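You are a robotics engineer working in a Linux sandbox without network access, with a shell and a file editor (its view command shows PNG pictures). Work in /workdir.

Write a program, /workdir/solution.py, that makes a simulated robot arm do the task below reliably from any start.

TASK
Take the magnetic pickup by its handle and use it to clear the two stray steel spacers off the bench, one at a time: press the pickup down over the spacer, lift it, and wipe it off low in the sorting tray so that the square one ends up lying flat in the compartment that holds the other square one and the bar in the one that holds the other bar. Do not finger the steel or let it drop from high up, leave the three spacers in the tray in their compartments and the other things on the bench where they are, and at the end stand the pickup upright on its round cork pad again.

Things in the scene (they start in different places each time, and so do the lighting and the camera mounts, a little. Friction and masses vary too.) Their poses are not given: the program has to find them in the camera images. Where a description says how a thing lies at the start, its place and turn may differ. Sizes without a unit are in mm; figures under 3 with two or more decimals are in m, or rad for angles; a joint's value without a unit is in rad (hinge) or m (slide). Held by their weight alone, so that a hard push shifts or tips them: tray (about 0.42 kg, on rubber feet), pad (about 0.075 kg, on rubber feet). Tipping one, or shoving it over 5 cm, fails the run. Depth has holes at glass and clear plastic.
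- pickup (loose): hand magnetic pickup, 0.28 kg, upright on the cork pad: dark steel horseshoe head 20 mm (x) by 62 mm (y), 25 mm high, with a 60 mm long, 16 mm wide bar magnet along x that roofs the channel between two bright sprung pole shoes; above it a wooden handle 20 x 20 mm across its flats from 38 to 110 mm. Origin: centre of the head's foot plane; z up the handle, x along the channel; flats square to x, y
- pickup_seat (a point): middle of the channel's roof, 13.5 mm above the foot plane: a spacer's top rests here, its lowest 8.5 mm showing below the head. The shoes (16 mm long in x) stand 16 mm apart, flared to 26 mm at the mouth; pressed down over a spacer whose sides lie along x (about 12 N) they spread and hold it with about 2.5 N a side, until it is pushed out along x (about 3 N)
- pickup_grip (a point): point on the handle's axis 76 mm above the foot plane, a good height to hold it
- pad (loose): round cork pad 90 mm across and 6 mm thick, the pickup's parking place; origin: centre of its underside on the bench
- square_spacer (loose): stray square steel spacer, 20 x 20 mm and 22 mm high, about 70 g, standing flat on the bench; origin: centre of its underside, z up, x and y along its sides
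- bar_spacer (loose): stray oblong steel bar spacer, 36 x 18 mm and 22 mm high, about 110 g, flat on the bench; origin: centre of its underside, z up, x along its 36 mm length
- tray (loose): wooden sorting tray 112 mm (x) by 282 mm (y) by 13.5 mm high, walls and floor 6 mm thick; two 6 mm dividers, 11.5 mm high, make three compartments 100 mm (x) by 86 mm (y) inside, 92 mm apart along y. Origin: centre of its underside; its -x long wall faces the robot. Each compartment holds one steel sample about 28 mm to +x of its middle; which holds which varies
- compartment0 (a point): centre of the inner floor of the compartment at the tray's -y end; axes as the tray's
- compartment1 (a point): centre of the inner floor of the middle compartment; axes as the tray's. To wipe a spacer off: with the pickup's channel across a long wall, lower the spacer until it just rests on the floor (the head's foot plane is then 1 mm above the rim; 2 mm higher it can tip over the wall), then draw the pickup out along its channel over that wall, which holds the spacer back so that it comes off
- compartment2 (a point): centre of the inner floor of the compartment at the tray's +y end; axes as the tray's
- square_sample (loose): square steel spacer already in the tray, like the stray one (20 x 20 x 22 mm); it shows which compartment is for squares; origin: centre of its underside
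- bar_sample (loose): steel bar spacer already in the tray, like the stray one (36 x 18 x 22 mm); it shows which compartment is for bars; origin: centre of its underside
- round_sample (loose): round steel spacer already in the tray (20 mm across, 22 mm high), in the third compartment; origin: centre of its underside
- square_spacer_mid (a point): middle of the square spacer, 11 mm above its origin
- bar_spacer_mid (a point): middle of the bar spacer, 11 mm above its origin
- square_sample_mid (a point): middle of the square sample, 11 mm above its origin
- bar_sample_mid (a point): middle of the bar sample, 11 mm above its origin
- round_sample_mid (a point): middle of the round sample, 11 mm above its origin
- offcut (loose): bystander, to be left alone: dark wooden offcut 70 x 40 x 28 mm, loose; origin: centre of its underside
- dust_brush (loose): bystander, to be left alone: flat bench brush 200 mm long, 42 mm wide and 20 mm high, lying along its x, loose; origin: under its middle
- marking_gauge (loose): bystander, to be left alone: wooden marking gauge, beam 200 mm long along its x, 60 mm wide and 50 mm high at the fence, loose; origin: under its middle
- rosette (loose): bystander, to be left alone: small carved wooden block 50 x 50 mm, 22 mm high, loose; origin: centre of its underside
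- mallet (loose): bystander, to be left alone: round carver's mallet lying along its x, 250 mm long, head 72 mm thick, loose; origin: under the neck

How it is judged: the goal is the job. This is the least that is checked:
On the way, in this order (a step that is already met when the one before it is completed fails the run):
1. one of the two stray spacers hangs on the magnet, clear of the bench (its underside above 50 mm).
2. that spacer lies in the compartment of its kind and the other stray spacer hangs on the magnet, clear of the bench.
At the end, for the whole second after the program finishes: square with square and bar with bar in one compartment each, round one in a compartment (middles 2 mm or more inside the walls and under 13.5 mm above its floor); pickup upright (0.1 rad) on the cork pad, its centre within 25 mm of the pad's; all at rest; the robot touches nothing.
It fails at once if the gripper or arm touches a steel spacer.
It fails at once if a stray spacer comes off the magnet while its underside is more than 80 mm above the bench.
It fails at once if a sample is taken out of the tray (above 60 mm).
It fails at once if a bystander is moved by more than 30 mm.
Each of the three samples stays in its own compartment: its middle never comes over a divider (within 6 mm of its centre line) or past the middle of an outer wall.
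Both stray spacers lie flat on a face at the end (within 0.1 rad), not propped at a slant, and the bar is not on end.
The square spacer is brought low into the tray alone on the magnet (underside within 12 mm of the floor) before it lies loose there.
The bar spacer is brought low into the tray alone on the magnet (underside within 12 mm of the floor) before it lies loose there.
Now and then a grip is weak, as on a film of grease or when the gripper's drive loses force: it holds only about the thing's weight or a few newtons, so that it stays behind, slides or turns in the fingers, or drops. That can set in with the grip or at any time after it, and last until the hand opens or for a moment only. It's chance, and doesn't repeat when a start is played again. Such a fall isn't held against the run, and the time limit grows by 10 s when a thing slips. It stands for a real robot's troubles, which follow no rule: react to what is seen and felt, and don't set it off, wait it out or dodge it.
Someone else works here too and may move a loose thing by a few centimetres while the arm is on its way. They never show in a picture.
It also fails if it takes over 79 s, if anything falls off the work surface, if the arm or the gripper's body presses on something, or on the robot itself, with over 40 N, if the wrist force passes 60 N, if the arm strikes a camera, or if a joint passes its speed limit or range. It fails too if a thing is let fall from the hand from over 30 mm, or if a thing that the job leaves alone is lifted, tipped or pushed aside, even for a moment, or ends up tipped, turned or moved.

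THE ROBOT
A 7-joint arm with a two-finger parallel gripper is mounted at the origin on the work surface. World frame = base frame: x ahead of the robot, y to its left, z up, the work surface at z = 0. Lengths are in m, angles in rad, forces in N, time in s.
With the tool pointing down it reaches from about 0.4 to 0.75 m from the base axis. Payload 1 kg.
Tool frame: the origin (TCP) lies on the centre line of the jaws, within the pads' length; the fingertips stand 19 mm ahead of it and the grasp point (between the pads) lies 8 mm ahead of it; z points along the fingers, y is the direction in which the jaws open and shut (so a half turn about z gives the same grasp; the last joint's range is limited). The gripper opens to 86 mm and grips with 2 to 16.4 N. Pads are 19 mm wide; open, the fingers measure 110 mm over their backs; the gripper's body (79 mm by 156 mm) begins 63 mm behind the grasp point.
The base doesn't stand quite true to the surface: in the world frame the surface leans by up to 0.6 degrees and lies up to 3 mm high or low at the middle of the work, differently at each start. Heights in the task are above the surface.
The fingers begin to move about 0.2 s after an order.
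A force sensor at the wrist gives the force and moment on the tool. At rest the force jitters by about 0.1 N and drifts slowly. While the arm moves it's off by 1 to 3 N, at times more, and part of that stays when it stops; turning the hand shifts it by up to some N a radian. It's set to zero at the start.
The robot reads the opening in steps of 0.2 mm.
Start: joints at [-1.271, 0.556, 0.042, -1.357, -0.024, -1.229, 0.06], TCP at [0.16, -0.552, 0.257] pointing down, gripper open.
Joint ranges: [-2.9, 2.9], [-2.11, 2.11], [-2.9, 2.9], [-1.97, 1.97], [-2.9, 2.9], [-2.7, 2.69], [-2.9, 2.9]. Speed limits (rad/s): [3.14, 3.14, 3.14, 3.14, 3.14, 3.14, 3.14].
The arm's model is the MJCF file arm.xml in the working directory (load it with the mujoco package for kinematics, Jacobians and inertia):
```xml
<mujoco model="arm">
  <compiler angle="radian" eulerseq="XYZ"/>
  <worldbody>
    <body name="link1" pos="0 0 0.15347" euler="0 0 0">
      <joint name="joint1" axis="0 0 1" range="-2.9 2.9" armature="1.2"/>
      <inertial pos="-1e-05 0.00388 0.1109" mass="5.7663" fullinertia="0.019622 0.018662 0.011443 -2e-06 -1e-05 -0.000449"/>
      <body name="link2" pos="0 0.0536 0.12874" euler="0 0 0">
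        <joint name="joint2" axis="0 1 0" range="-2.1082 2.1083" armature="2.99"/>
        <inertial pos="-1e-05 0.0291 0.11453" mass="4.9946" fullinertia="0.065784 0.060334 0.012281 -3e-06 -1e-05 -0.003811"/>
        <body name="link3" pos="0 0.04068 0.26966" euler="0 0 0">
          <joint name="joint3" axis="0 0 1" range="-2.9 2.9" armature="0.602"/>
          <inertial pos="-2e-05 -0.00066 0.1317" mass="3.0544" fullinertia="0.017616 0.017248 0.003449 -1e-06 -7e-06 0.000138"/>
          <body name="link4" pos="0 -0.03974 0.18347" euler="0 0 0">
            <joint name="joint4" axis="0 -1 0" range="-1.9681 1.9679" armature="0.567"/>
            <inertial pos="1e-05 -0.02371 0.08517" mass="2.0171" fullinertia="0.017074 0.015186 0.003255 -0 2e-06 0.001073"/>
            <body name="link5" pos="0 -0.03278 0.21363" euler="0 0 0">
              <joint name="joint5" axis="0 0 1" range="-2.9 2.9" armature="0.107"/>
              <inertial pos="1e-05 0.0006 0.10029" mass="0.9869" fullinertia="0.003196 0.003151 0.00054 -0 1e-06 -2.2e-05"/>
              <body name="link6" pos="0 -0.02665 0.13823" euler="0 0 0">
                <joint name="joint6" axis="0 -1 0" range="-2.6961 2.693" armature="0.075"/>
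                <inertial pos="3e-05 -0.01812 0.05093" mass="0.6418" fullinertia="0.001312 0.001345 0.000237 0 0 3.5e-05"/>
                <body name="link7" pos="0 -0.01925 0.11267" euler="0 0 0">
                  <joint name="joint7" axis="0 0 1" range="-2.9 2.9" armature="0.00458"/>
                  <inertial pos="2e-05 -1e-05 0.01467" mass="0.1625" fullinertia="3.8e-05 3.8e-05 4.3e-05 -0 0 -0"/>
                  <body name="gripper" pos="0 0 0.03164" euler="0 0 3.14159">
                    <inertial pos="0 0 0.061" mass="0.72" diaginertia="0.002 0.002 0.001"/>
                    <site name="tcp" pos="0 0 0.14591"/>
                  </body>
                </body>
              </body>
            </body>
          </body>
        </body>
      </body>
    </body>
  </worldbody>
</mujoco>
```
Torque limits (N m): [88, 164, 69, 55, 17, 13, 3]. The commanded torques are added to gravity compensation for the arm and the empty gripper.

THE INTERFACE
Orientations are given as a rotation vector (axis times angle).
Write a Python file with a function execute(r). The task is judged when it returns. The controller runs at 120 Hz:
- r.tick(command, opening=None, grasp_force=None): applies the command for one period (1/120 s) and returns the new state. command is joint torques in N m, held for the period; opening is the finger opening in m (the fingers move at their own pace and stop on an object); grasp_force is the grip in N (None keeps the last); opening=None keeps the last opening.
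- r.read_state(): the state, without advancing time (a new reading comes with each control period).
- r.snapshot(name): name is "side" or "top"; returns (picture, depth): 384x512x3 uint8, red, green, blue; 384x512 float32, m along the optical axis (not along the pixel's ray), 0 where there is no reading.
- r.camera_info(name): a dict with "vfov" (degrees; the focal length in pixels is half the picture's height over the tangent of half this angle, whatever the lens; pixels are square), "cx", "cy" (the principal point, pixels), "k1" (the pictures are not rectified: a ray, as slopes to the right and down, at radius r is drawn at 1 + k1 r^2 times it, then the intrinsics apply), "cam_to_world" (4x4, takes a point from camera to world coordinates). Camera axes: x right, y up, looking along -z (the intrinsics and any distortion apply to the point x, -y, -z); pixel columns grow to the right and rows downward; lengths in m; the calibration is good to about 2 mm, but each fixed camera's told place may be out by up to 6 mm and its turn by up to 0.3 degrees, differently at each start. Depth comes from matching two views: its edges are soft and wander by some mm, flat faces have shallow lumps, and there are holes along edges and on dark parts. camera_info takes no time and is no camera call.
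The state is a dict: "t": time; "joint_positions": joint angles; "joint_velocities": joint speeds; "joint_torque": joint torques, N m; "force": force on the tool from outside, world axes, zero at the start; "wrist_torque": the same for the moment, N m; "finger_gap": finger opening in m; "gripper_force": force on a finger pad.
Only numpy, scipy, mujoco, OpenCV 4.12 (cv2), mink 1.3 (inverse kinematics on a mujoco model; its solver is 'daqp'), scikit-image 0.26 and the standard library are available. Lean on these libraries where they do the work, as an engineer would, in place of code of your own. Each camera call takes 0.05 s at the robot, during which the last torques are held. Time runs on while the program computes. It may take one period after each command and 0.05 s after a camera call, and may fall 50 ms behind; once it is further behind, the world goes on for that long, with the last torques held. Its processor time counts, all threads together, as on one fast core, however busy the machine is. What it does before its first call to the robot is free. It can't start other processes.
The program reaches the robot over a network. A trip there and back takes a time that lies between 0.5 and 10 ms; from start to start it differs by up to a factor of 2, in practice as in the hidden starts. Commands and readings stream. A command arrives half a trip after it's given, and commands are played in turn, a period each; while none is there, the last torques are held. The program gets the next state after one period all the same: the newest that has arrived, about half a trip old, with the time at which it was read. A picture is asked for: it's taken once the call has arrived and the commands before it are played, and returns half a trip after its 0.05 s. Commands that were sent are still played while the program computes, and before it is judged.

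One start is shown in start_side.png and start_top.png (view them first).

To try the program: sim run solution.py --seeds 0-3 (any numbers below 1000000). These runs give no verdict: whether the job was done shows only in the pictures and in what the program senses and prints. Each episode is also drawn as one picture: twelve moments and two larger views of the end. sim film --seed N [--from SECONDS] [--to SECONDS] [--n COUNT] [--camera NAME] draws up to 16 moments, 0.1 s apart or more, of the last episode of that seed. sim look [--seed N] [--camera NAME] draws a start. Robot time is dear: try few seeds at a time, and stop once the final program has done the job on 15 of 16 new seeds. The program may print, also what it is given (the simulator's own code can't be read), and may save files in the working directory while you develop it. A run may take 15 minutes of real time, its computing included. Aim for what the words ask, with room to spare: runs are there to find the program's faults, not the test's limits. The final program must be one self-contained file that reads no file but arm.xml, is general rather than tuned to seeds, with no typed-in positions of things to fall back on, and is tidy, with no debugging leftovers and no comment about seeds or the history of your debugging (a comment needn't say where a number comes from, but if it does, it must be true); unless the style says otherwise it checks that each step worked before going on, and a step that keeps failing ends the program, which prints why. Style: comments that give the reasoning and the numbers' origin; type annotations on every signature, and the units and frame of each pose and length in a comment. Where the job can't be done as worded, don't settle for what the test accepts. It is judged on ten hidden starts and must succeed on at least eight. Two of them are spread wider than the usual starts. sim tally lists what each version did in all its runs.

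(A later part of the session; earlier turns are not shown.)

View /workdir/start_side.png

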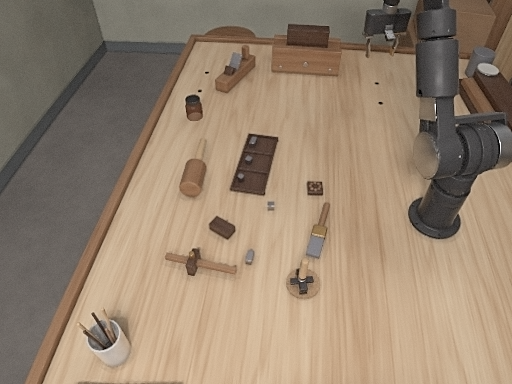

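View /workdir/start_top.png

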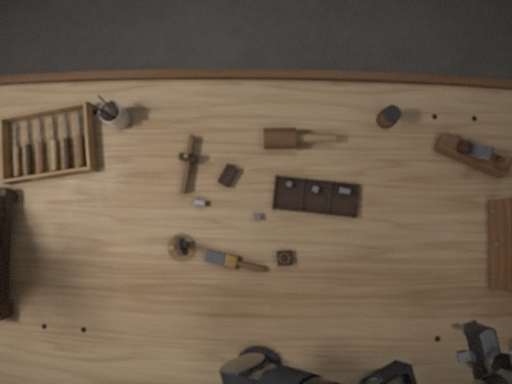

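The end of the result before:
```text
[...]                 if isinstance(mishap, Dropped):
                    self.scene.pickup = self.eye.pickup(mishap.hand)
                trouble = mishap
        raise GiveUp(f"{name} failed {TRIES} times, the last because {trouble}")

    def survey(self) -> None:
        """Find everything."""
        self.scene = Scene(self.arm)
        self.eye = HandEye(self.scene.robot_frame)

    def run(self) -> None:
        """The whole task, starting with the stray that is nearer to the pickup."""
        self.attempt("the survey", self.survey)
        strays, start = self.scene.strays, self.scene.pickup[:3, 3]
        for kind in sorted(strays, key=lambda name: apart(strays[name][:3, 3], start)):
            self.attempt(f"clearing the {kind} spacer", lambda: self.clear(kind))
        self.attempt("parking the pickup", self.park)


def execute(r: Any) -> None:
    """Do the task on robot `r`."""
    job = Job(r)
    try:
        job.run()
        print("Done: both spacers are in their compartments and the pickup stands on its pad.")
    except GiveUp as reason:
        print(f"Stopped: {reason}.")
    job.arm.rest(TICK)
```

```bash
cd /workdir && cp solution.py final_a.py.bak && time sim run solution.py --seeds 100-103
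```

```text
seed 100: ran (47.91 s, 4.16 s of it while the program computed)
  peaks (forces smoothed over 0.04 s; joint_speed as a share of its limit): {'wrist_N': 17.37, 'joint_speed': 0.64}
  printed:
    Done: both spacers are in their compartments and the pickup stands on its pad.
seed 101: ran (53.49 s, 4.4 s of it while the program computed)
  peaks (forces smoothed over 0.04 s; joint_speed as a share of its limit): {'wrist_N': 17.23, 'joint_speed': 0.63}
  printed:
    Done: both spacers are in their compartments and the pickup stands on its pad.
seed 102: ran (52.95 s, 5.07 s of it while the program computed)
  peaks (forces smoothed over 0.04 s; joint_speed as a share of its limit): {'wrist_N': 17.67, 'joint_speed': 0.65}; upsets: ['square_spacer was moved 26 mm at 3.7 s']
  printed:
    Done: both spacers are in their compartments and the pickup stands on its pad.
seed 103: ran (49.15 s, 4.48 s of it while the program computed)
  peaks (forces smoothed over 0.04 s; joint_speed as a share of its limit): {'wrist_N': 17.69, 'joint_speed': 0.61}; upsets: ['square_spacer was moved 18 mm at 3.9 s']
  printed:
    Done: both spacers are in their compartments and the pickup stands on its pad.
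seed 100 drawn, picture: /workdir/pics/film_50_100.png
seed 101 drawn, picture: /workdir/pics/film_50_101.png
seed 102 drawn, picture: /workdir/pics/film_50_102.png
seed 103 drawn, picture: /workdir/pics/film_50_103.png
4 run

real	1m10.774s
user	0m0.032s
sys	0m0.005s
```

View /workdir/pics/film_50_100.png

View /workdir/pics/film_50_101.png

View /workdir/pics/film_50_102.png

View /workdir/pics/film_50_103.png

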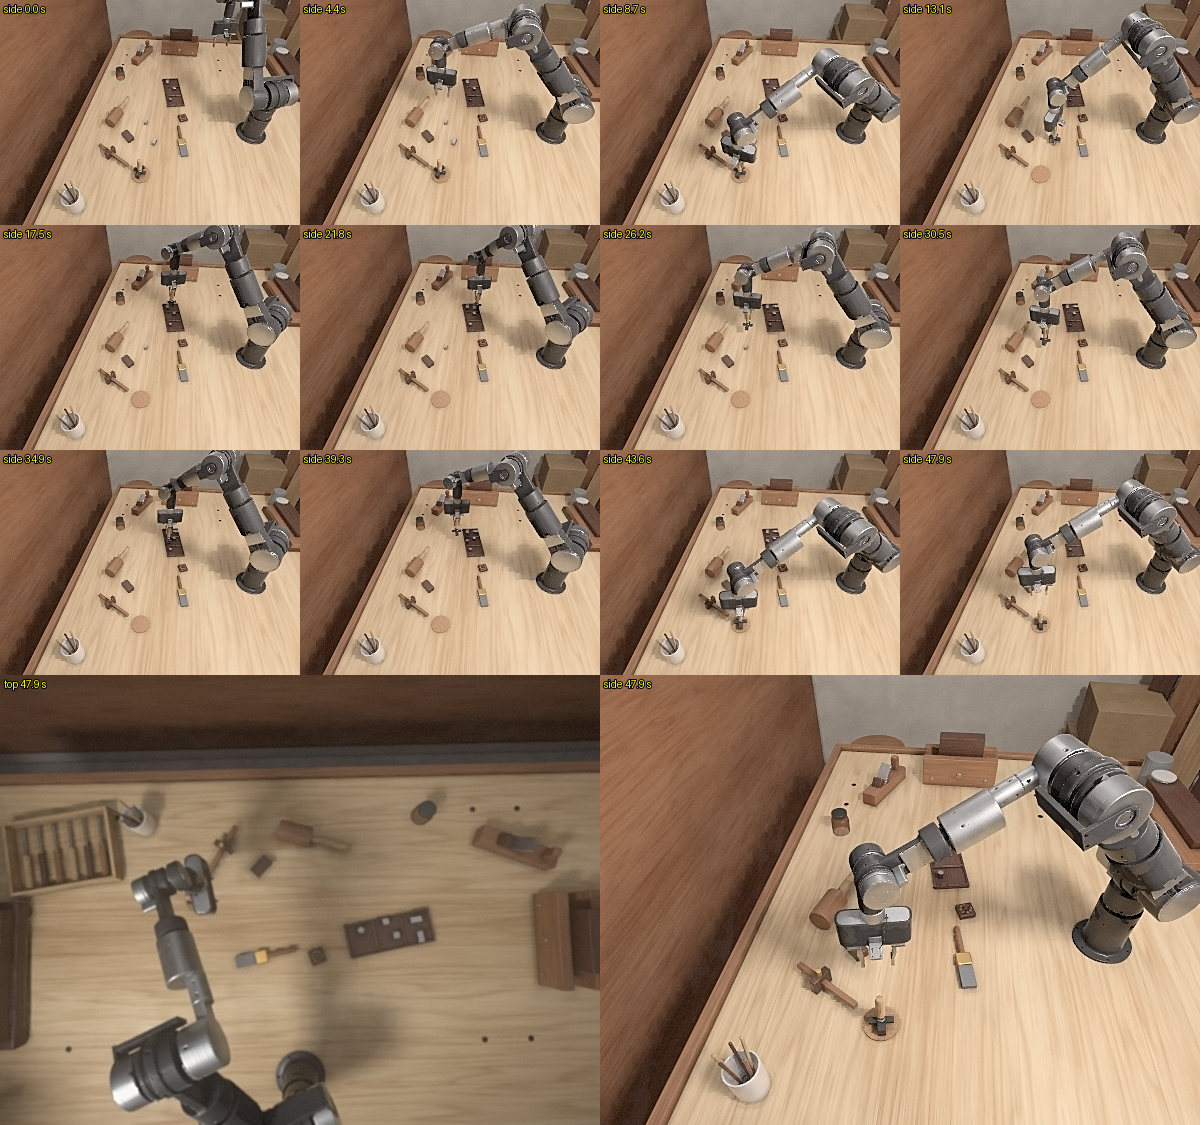

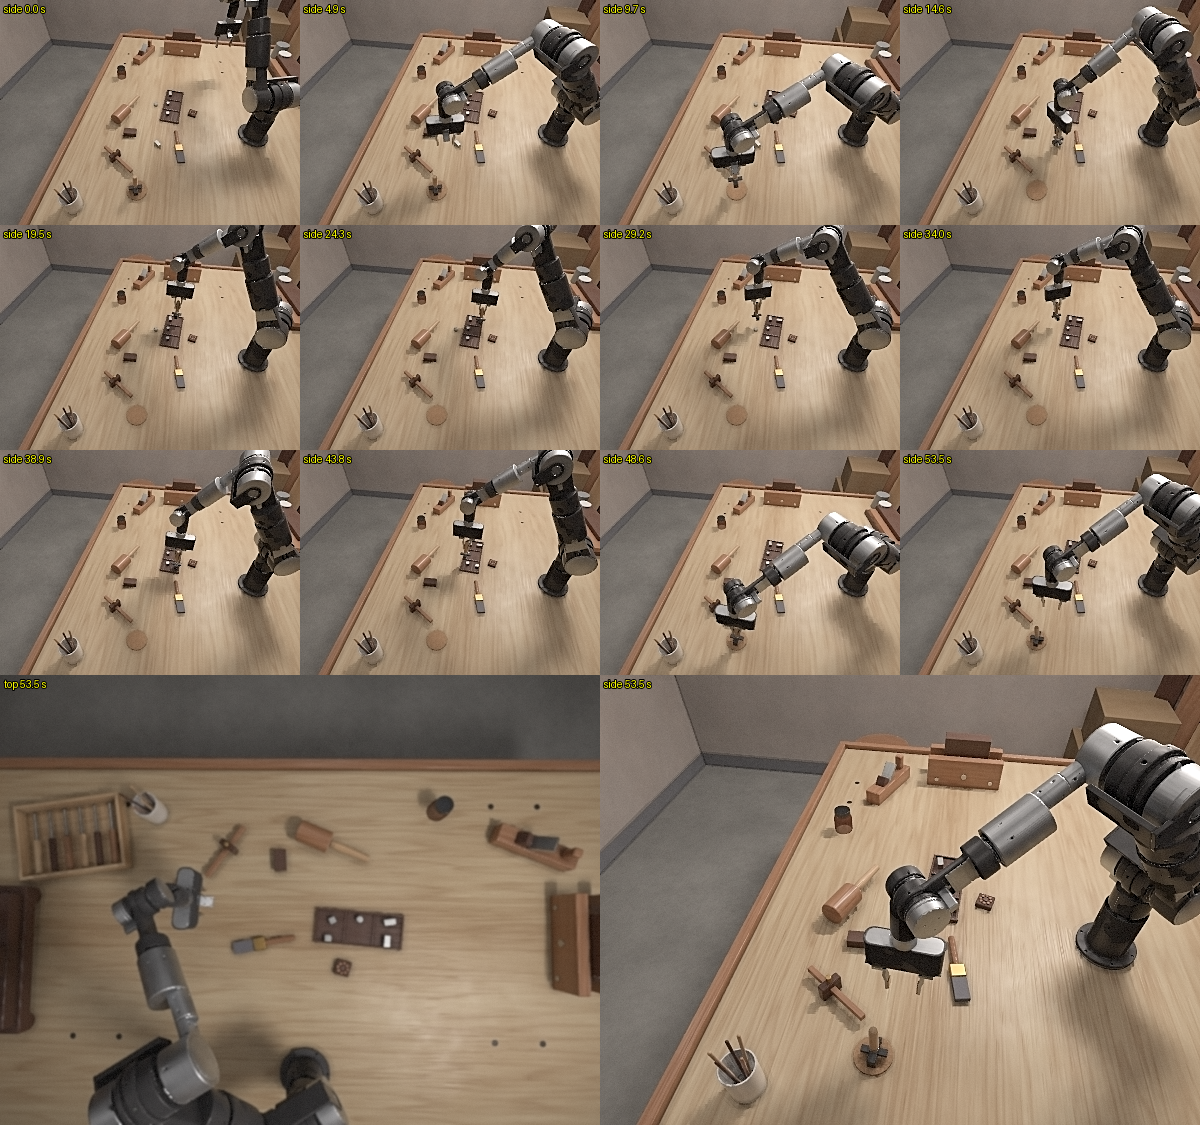

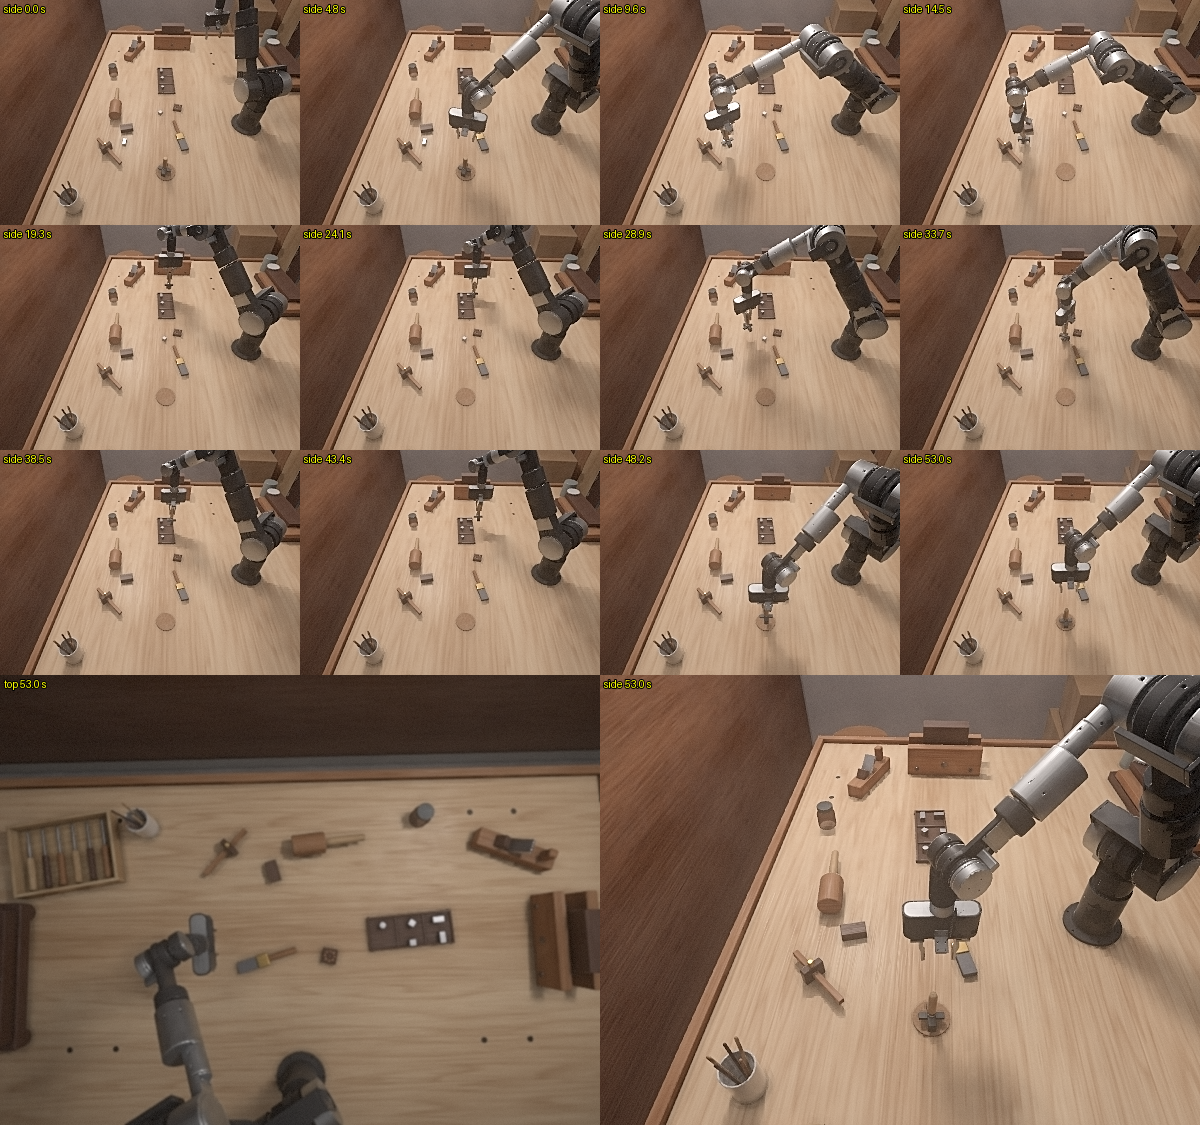

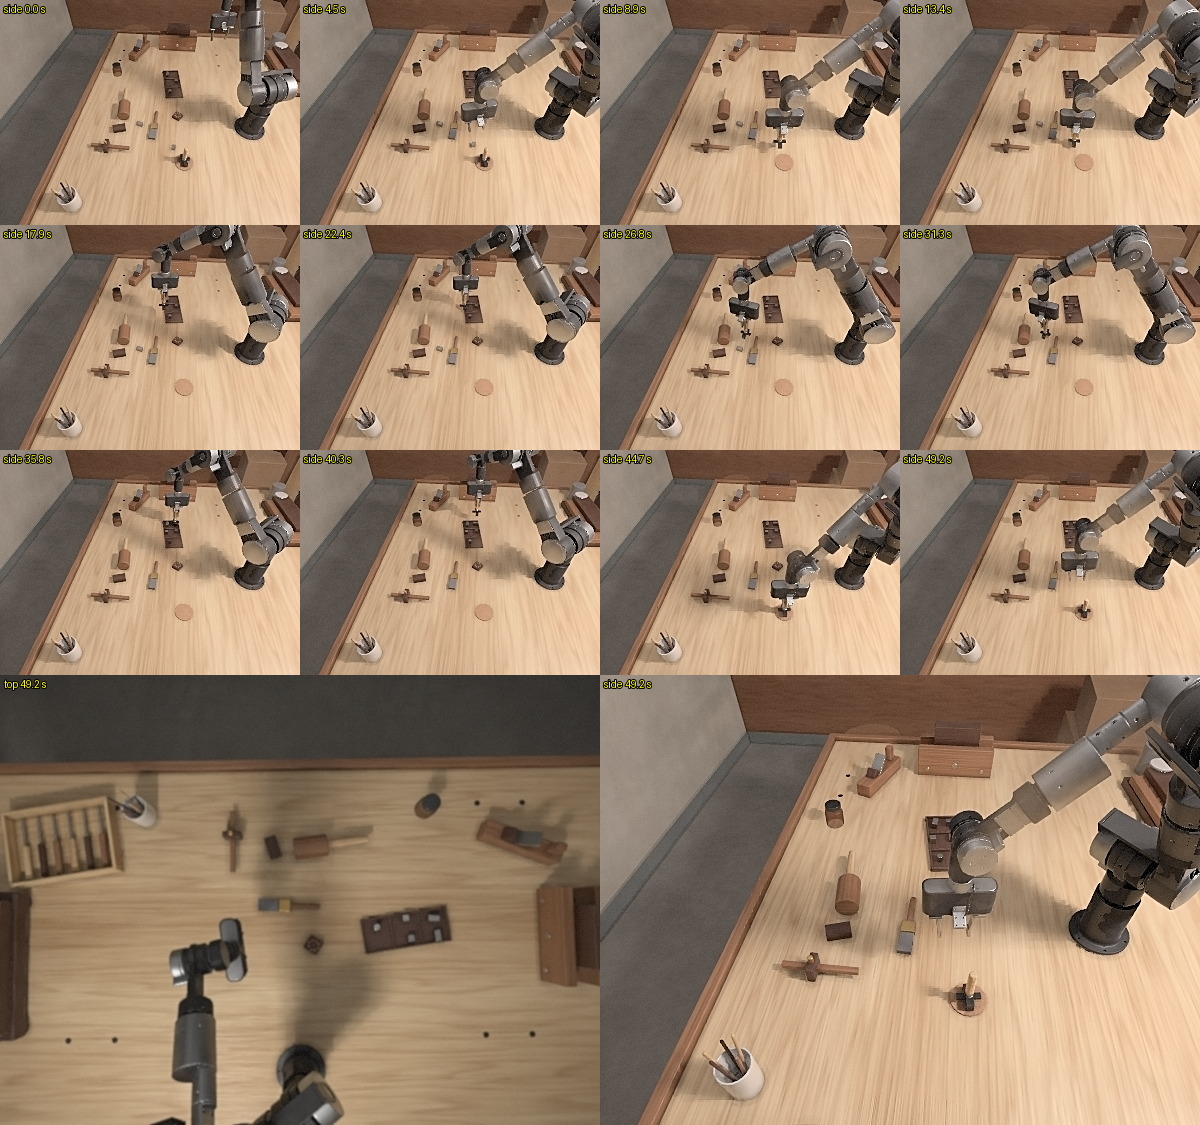

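```bash
cd /workdir && sim run solution.py --seeds 104-109
```

```text
seed 104: ran (50.77 s, 4.37 s of it while the program computed)
  peaks (forces smoothed over 0.04 s; joint_speed as a share of its limit): {'wrist_N': 16.49, 'joint_speed': 0.64}
  printed:
    Done: both spacers are in their compartments and the pickup stands on its pad.
seed 105: ran (52.39 s, 4.18 s of it while the program computed)
  peaks (forces smoothed over 0.04 s; joint_speed as a share of its limit): {'wrist_N': 17.24, 'joint_speed': 0.64}; upsets: ['square_spacer was moved 29 mm at 3.8 s']
  printed:
    Done: both spacers are in their compartments and the pickup stands on its pad.
seed 106: ran (52.42 s, 4.02 s of it while the program computed)
  peaks (forces smoothed over 0.04 s; joint_speed as a share of its limit): {'wrist_N': 17.93, 'joint_speed': 0.65}
  printed:
    Done: both spacers are in their compartments and the pickup stands on its pad.
seed 107: ran (51.0 s, 3.67 s of it while the program computed)
  peaks (forces smoothed over 0.04 s; joint_speed as a share of its limit): {'wrist_N': 16.73, 'joint_speed': 0.64}
  printed:
    Done: both spacers are in their compartments and the pickup stands on its pad.
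seed 108: ran (51.5 s, 4.22 s of it while the program computed)
  peaks (forces smoothed over 0.04 s; joint_speed as a share of its limit): {'wrist_N': 17.19, 'joint_speed': 0.64}; upsets: ['square_spacer was moved 27 mm at 3.6 s']
  printed:
    Done: both spacers are in their compartments and the pickup stands on its pad.
seed 109: ran (46.64 s, 3.85 s of it while the program computed)
  peaks (forces smoothed over 0.04 s; joint_speed as a share of its limit): {'wrist_N': 16.65, 'joint_speed': 0.64}
  printed:
    Done: both spacers are in their compartments and the pickup stands on its pad.
seed 104 drawn, picture: /workdir/pics/film_56_104.png
seed 105 drawn, picture: /workdir/pics/film_56_105.png
seed 106 drawn, picture: /workdir/pics/film_56_106.png
seed 107 drawn, picture: /workdir/pics/film_56_107.png
seed 108 drawn, picture: /workdir/pics/film_56_108.png
seed 109 drawn, picture: /workdir/pics/film_56_109.png
6 run
```

```bash
cd /workdir && cat > sheet.py <<'E'
import sys,glob,cv2,numpy as np
rows=[]
for s in sys.argv[1:]:
    f=sorted(glob.glob(f'pics/film_*_{s}.png'),key=lambda p:int(p.split('_')[1]))[-1]
    im=cv2.imread(f)
    a=cv2.resize(im[40:210,70:230],None,fx=2,fy=2,interpolation=cv2.INTER_CUBIC)
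    b=cv2.resize(im[675+80:675+420,600+140:600+460],(320,340))
    t=cv2.resize(im[675+190:675+303,290:490],(600,340),interpolation=cv2.INTER_CUBIC)
    t=np.clip(t*1.5,0,255).astype(np.uint8)
    r=np.hstack([a,b,t]); cv2.putText(r,s,(5,20),0,0.7,(0,255,255),2); rows.append(r)
cv2.imwrite('pics/sheet_%s.png'%sys.argv[1],np.vstack(rows))
E
python sheet.py 100 101 102 103; python sheet.py 104 105 106; python sheet.py 107 108 109
```

View /workdir/pics/sheet_100.png

View /workdir/pics/sheet_104.png

View /workdir/pics/sheet_107.png

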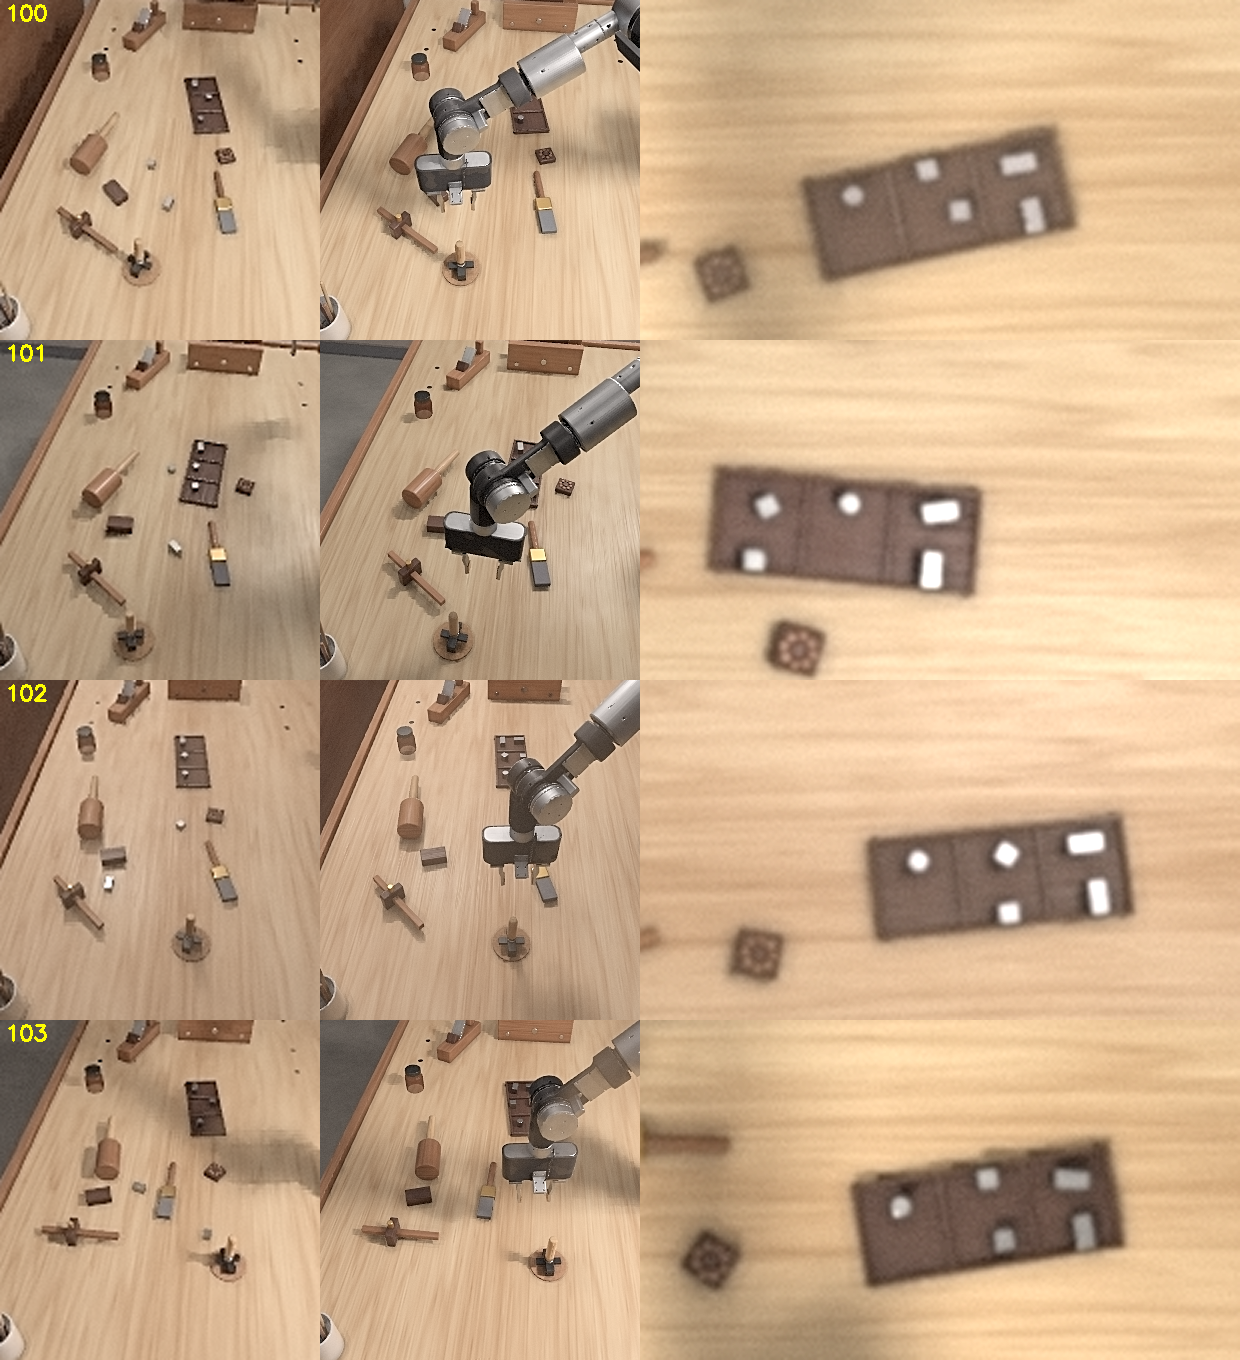

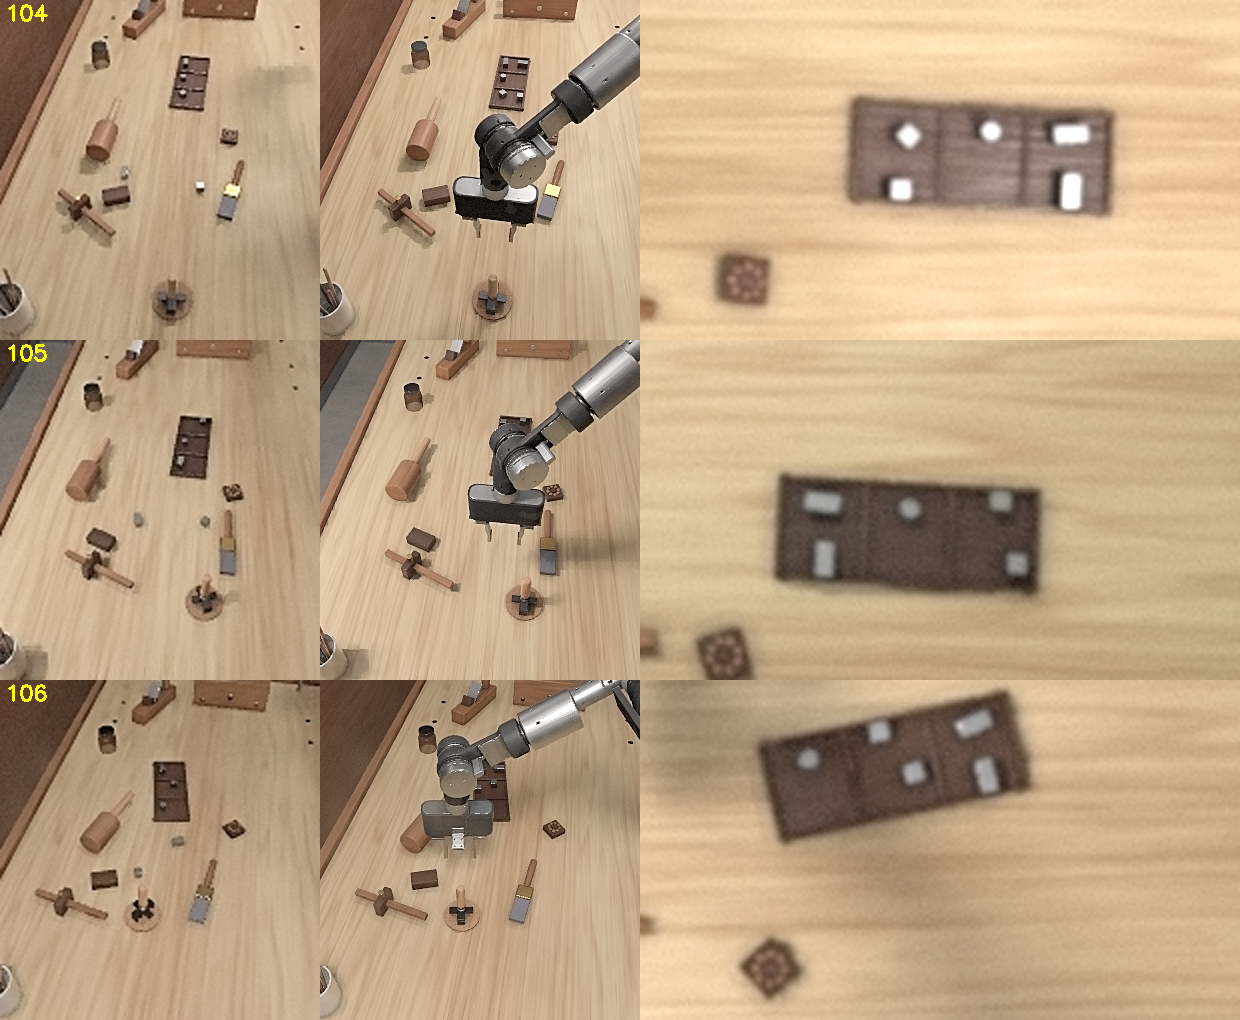

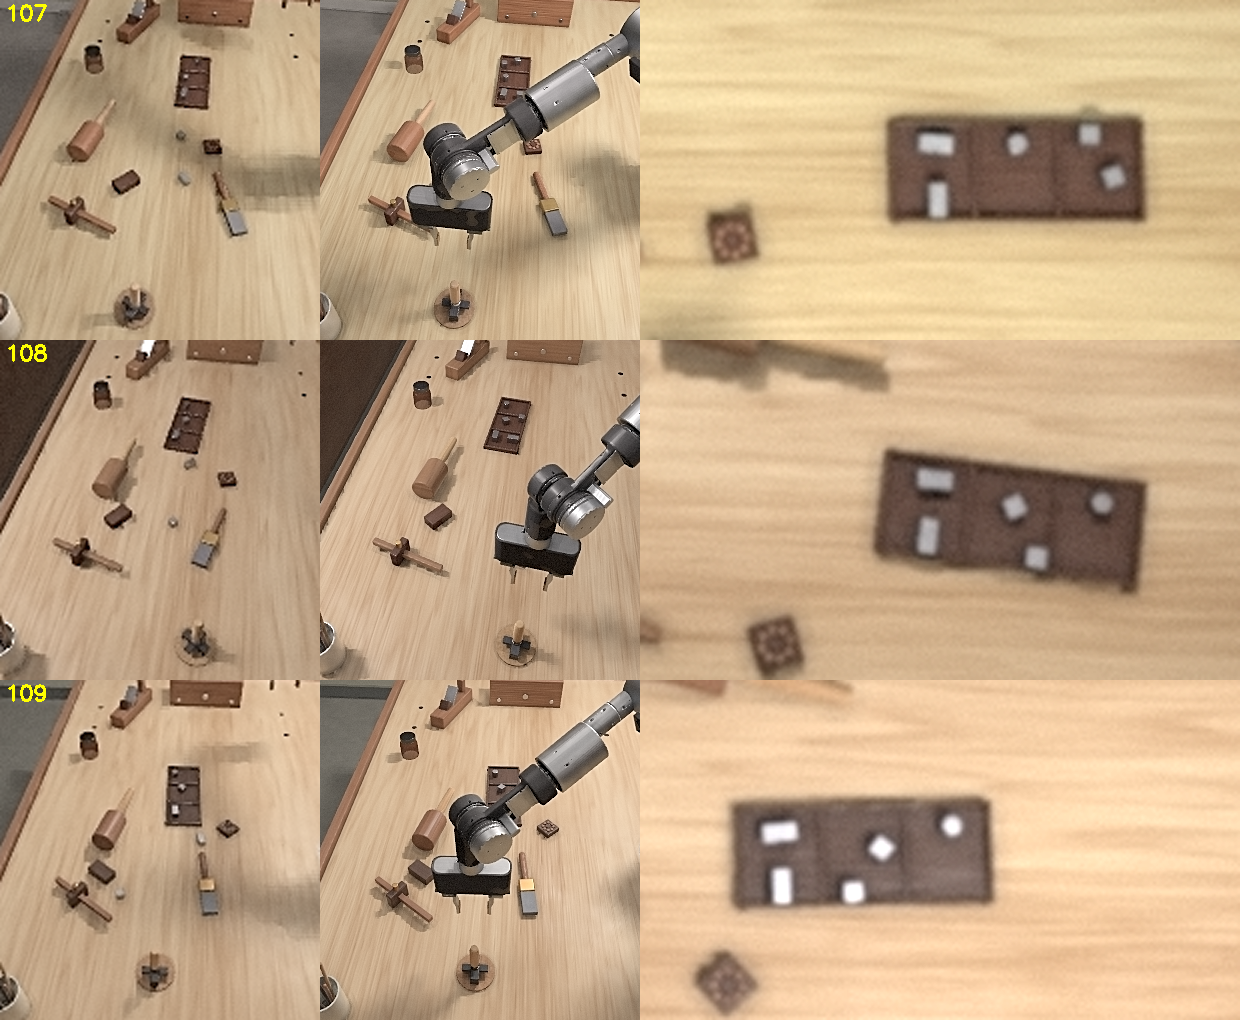

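```bash
cd /workdir && sim run solution.py --seeds 110-115; python sheet.py 110 111 112; python sheet.py 113 114 115
```

```text
seed 110: ran (47.78 s, 3.96 s of it while the program computed)
  peaks (forces smoothed over 0.04 s; joint_speed as a share of its limit): {'wrist_N': 17.07, 'joint_speed': 0.64}
  printed:
    Done: both spacers are in their compartments and the pickup stands on its pad.
seed 111: ran (44.03 s, 3.73 s of it while the program computed)
  peaks (forces smoothed over 0.04 s; joint_speed as a share of its limit): {'wrist_N': 16.79, 'joint_speed': 0.53}
  printed:
    Done: both spacers are in their compartments and the pickup stands on its pad.
seed 112: ran (48.74 s, 4.34 s of it while the program computed)
  peaks (forces smoothed over 0.04 s; joint_speed as a share of its limit): {'wrist_N': 16.92, 'joint_speed': 0.64}
  printed:
    Two samples share a compartment; each spacer still goes to where its sample lies.
    Done: both spacers are in their compartments and the pickup stands on its pad.
seed 113: ran (56.49 s, 4.38 s of it while the program computed)
  peaks (forces smoothed over 0.04 s; joint_speed as a share of its limit): {'wrist_N': 16.72, 'joint_speed': 0.46}
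  printed:
    10.2 s, clearing the square spacer: the pickup has moved in the fingers
    Done: both spacers are in their compartments and the pickup stands on its pad.
seed 114: ran (49.12 s, 4.02 s of it while the program computed)
  peaks (forces smoothed over 0.04 s; joint_speed as a share of its limit): {'wrist_N': 17.31, 'joint_speed': 0.44}
  printed:
    Done: both spacers are in their compartments and the pickup stands on its pad.
seed 115: ran (54.26 s, 4.44 s of it while the program computed)
  peaks (forces smoothed over 0.04 s; joint_speed as a share of its limit): {'wrist_N': 17.32, 'joint_speed': 0.64}
  printed:
    Done: both spacers are in their compartments and the pickup stands on its pad.
seed 110 drawn, picture: /workdir/pics/film_62_110.png
seed 111 drawn, picture: /workdir/pics/film_62_111.png
seed 112 drawn, picture: /workdir/pics/film_62_112.png
seed 113 drawn, picture: /workdir/pics/film_62_113.png
seed 114 drawn, picture: /workdir/pics/film_62_114.png
seed 115 drawn, picture: /workdir/pics/film_62_115.png
6 run
```

View /workdir/pics/sheet_110.png

View /workdir/pics/sheet_113.png

```bash
cd /workdir && sim film --seed 113 --from 7 --to 16 --n 16 --camera side; sim tally
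```

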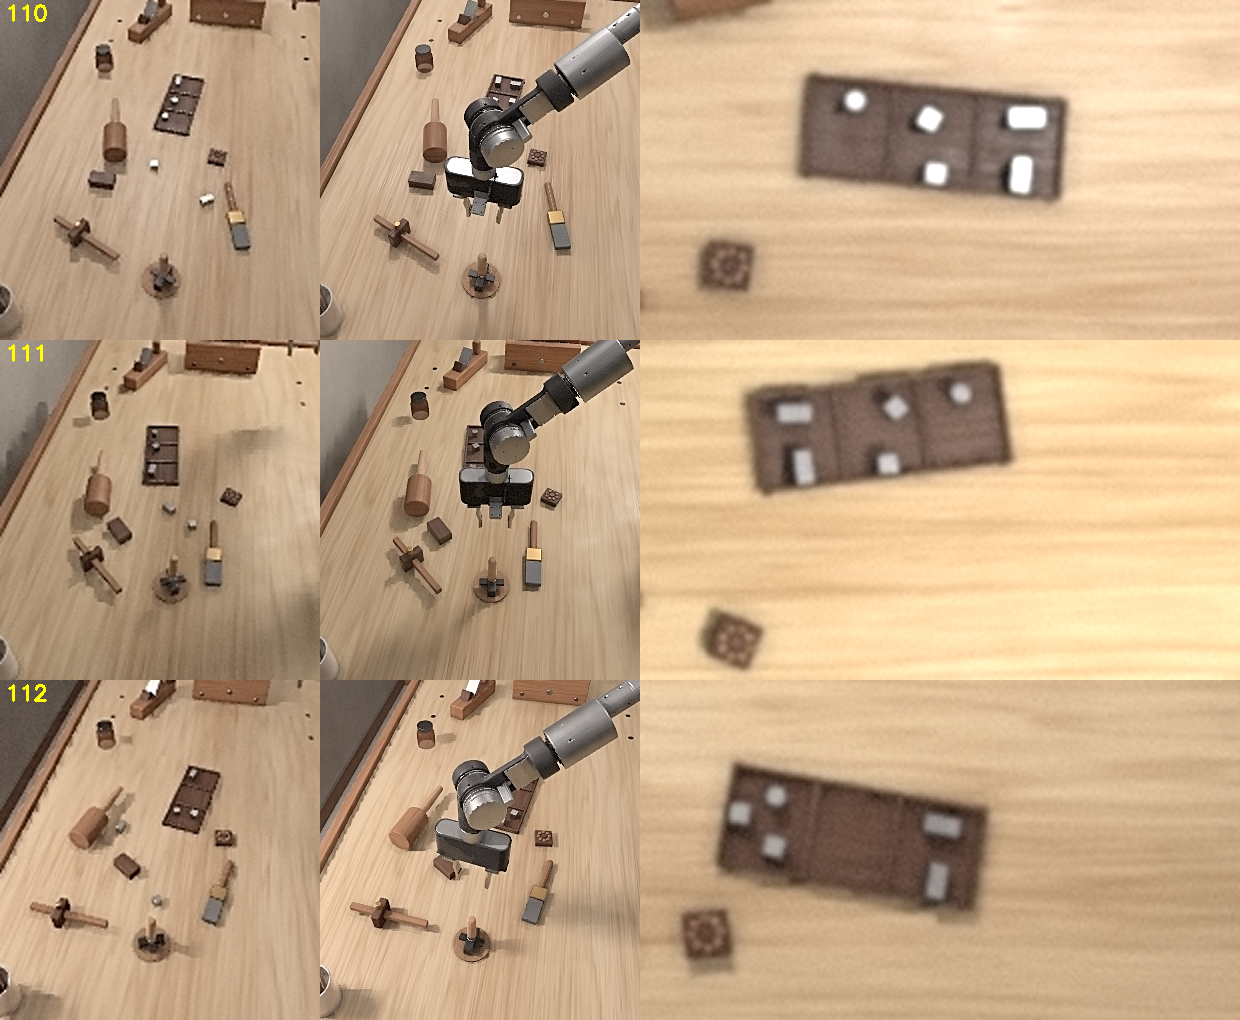

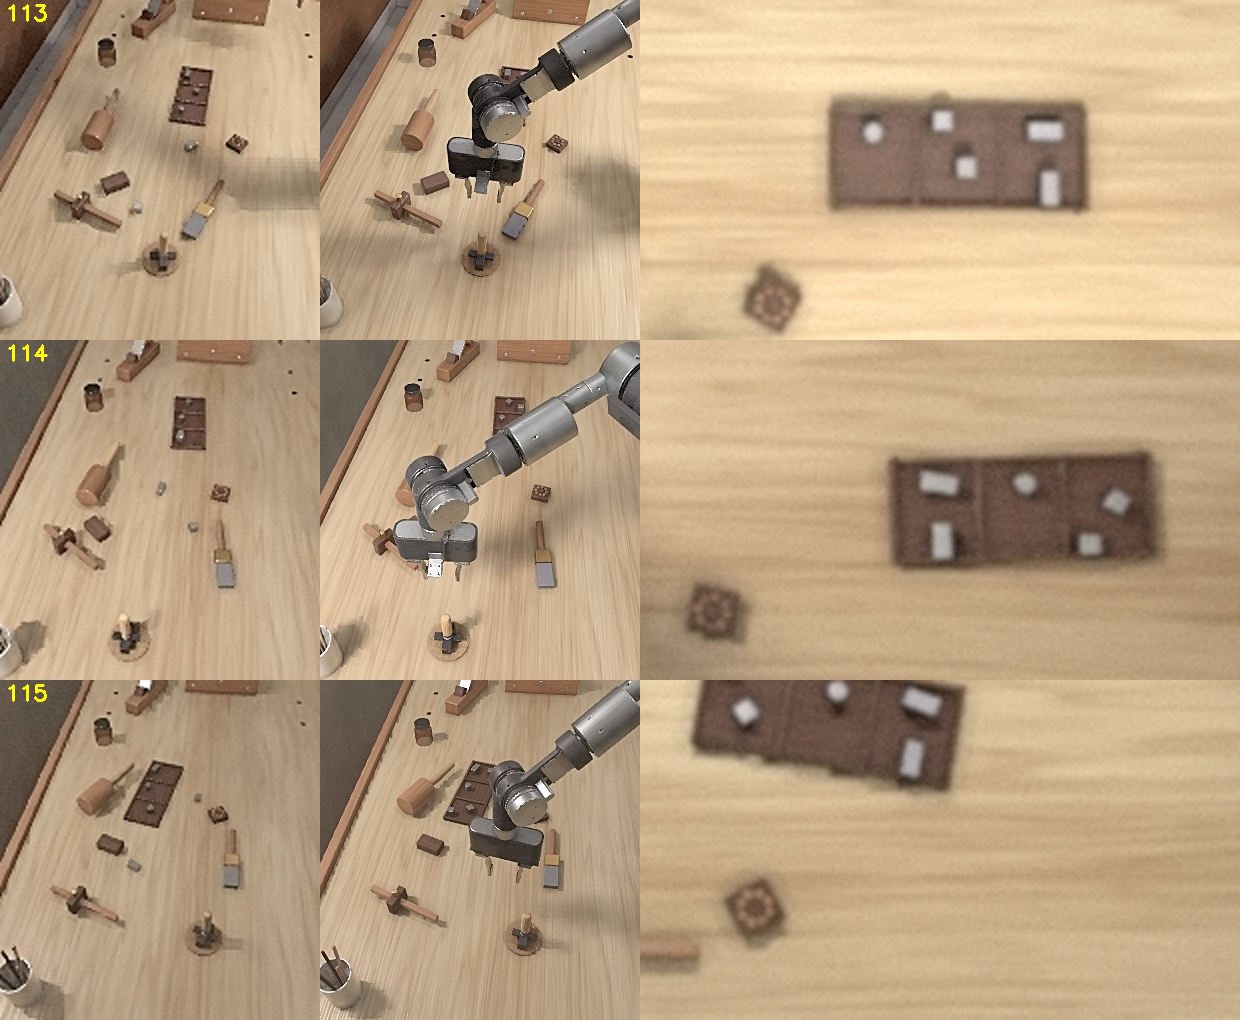

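```text
picture: /workdir/pics/part_1_113.png
versions 1-11: 31 runs
version 12, f_24.py: 1 runs, on seeds 24; peak wrist force 17 N, highest fall 35 mm, largest shift of a thing to be left alone 0 mm
version 13, f_25.py: 1 runs, on seeds 25; peak wrist force 17 N, highest fall 50 mm, largest shift of a thing to be left alone 0 mm
version 14, dev.py: 2 runs, on seeds 4,25; peak wrist force 17 N, highest fall 1 mm, largest shift of a thing to be left alone 0 mm
version 15, dev.py: 4 runs, on seeds 4,9,21,25; peak wrist force 18 N, highest fall 1 mm, largest shift of a thing to be left alone 0 mm
version 16, f_30.py: 1 runs, on seeds 30; peak wrist force 17 N, highest fall 1 mm, largest shift of a thing to be left alone 0 mm
version 17, f_31.py: 1 runs, on seeds 31; peak wrist force 18 N, highest fall 2 mm, largest shift of a thing to be left alone 0 mm
version 18, f_32.py: 1 runs, on seeds 32; peak wrist force 17 N, highest fall 49 mm, largest shift of a thing to be left alone 0 mm
version 19, f_33.py: 1 runs, on seeds 33; peak wrist force 17 N, highest fall 42 mm, largest shift of a thing to be left alone 0 mm
version 20, f_31.py: 1 runs, on seeds 31; peak wrist force 17 N, highest fall 1 mm, largest shift of a thing to be left alone 0 mm
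version 21, f_33.py: 1 runs, on seeds 33; peak wrist force 17 N, highest fall 34 mm, largest shift of a thing to be left alone 0 mm
version 22, f_34.py: 1 runs, on seeds 34; peak wrist force 17 N, highest fall 1 mm, largest shift of a thing to be left alone 0 mm
version 23, solution.py as it stands: 16 runs, on seeds 100-115; peak wrist force 18 N, highest fall 2 mm, largest shift of a thing to be left alone 0 mm
```

View /workdir/pics/film_62_115.png

View /workdir/pics/part_1_113.png

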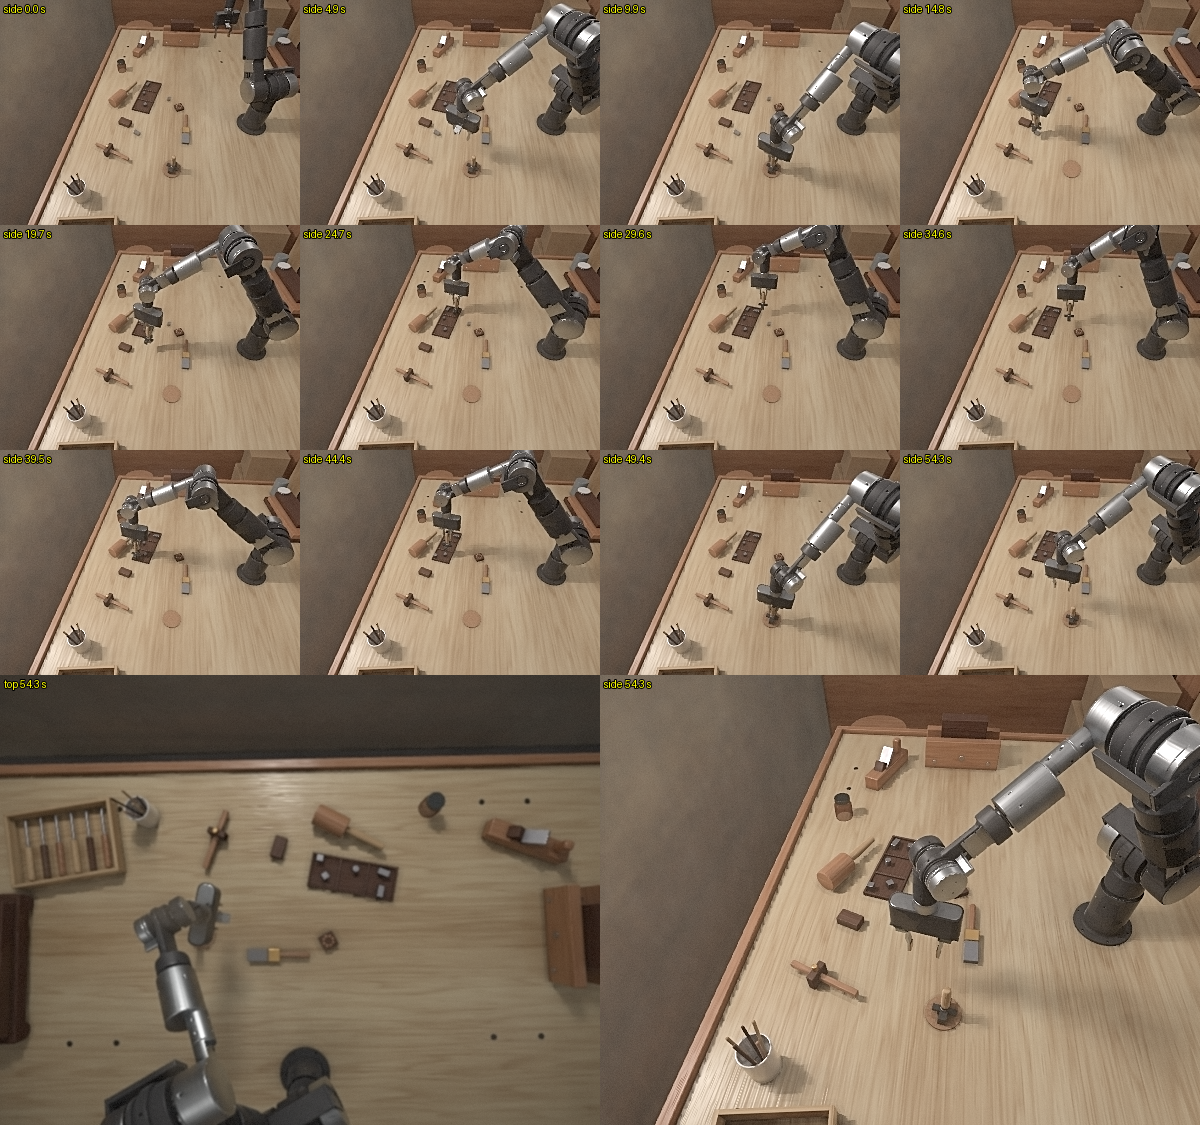

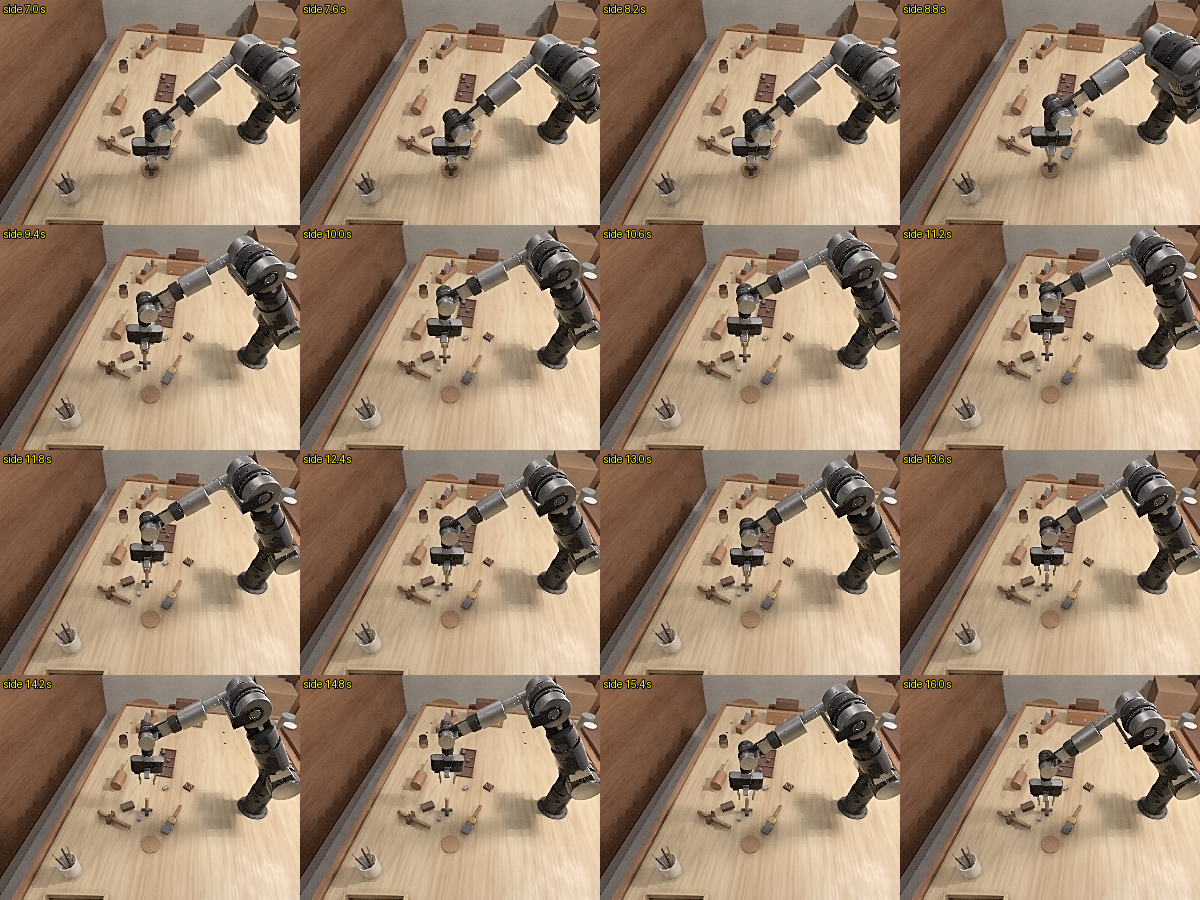

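```bash
cd /workdir && cmp solution.py final_a.py.bak && rm final_a.py.bak && echo "solution.py is the validated version"; grep -niE "seed|debug|pickle|open\(" solution.py; sim tally | tail -1
```

```text
solution.py is the validated version
version 23, solution.py as it stands: 16 runs, on seeds 100-115; peak wrist force 18 N, highest fall 2 mm, largest shift of a thing to be left alone 0 mm
```

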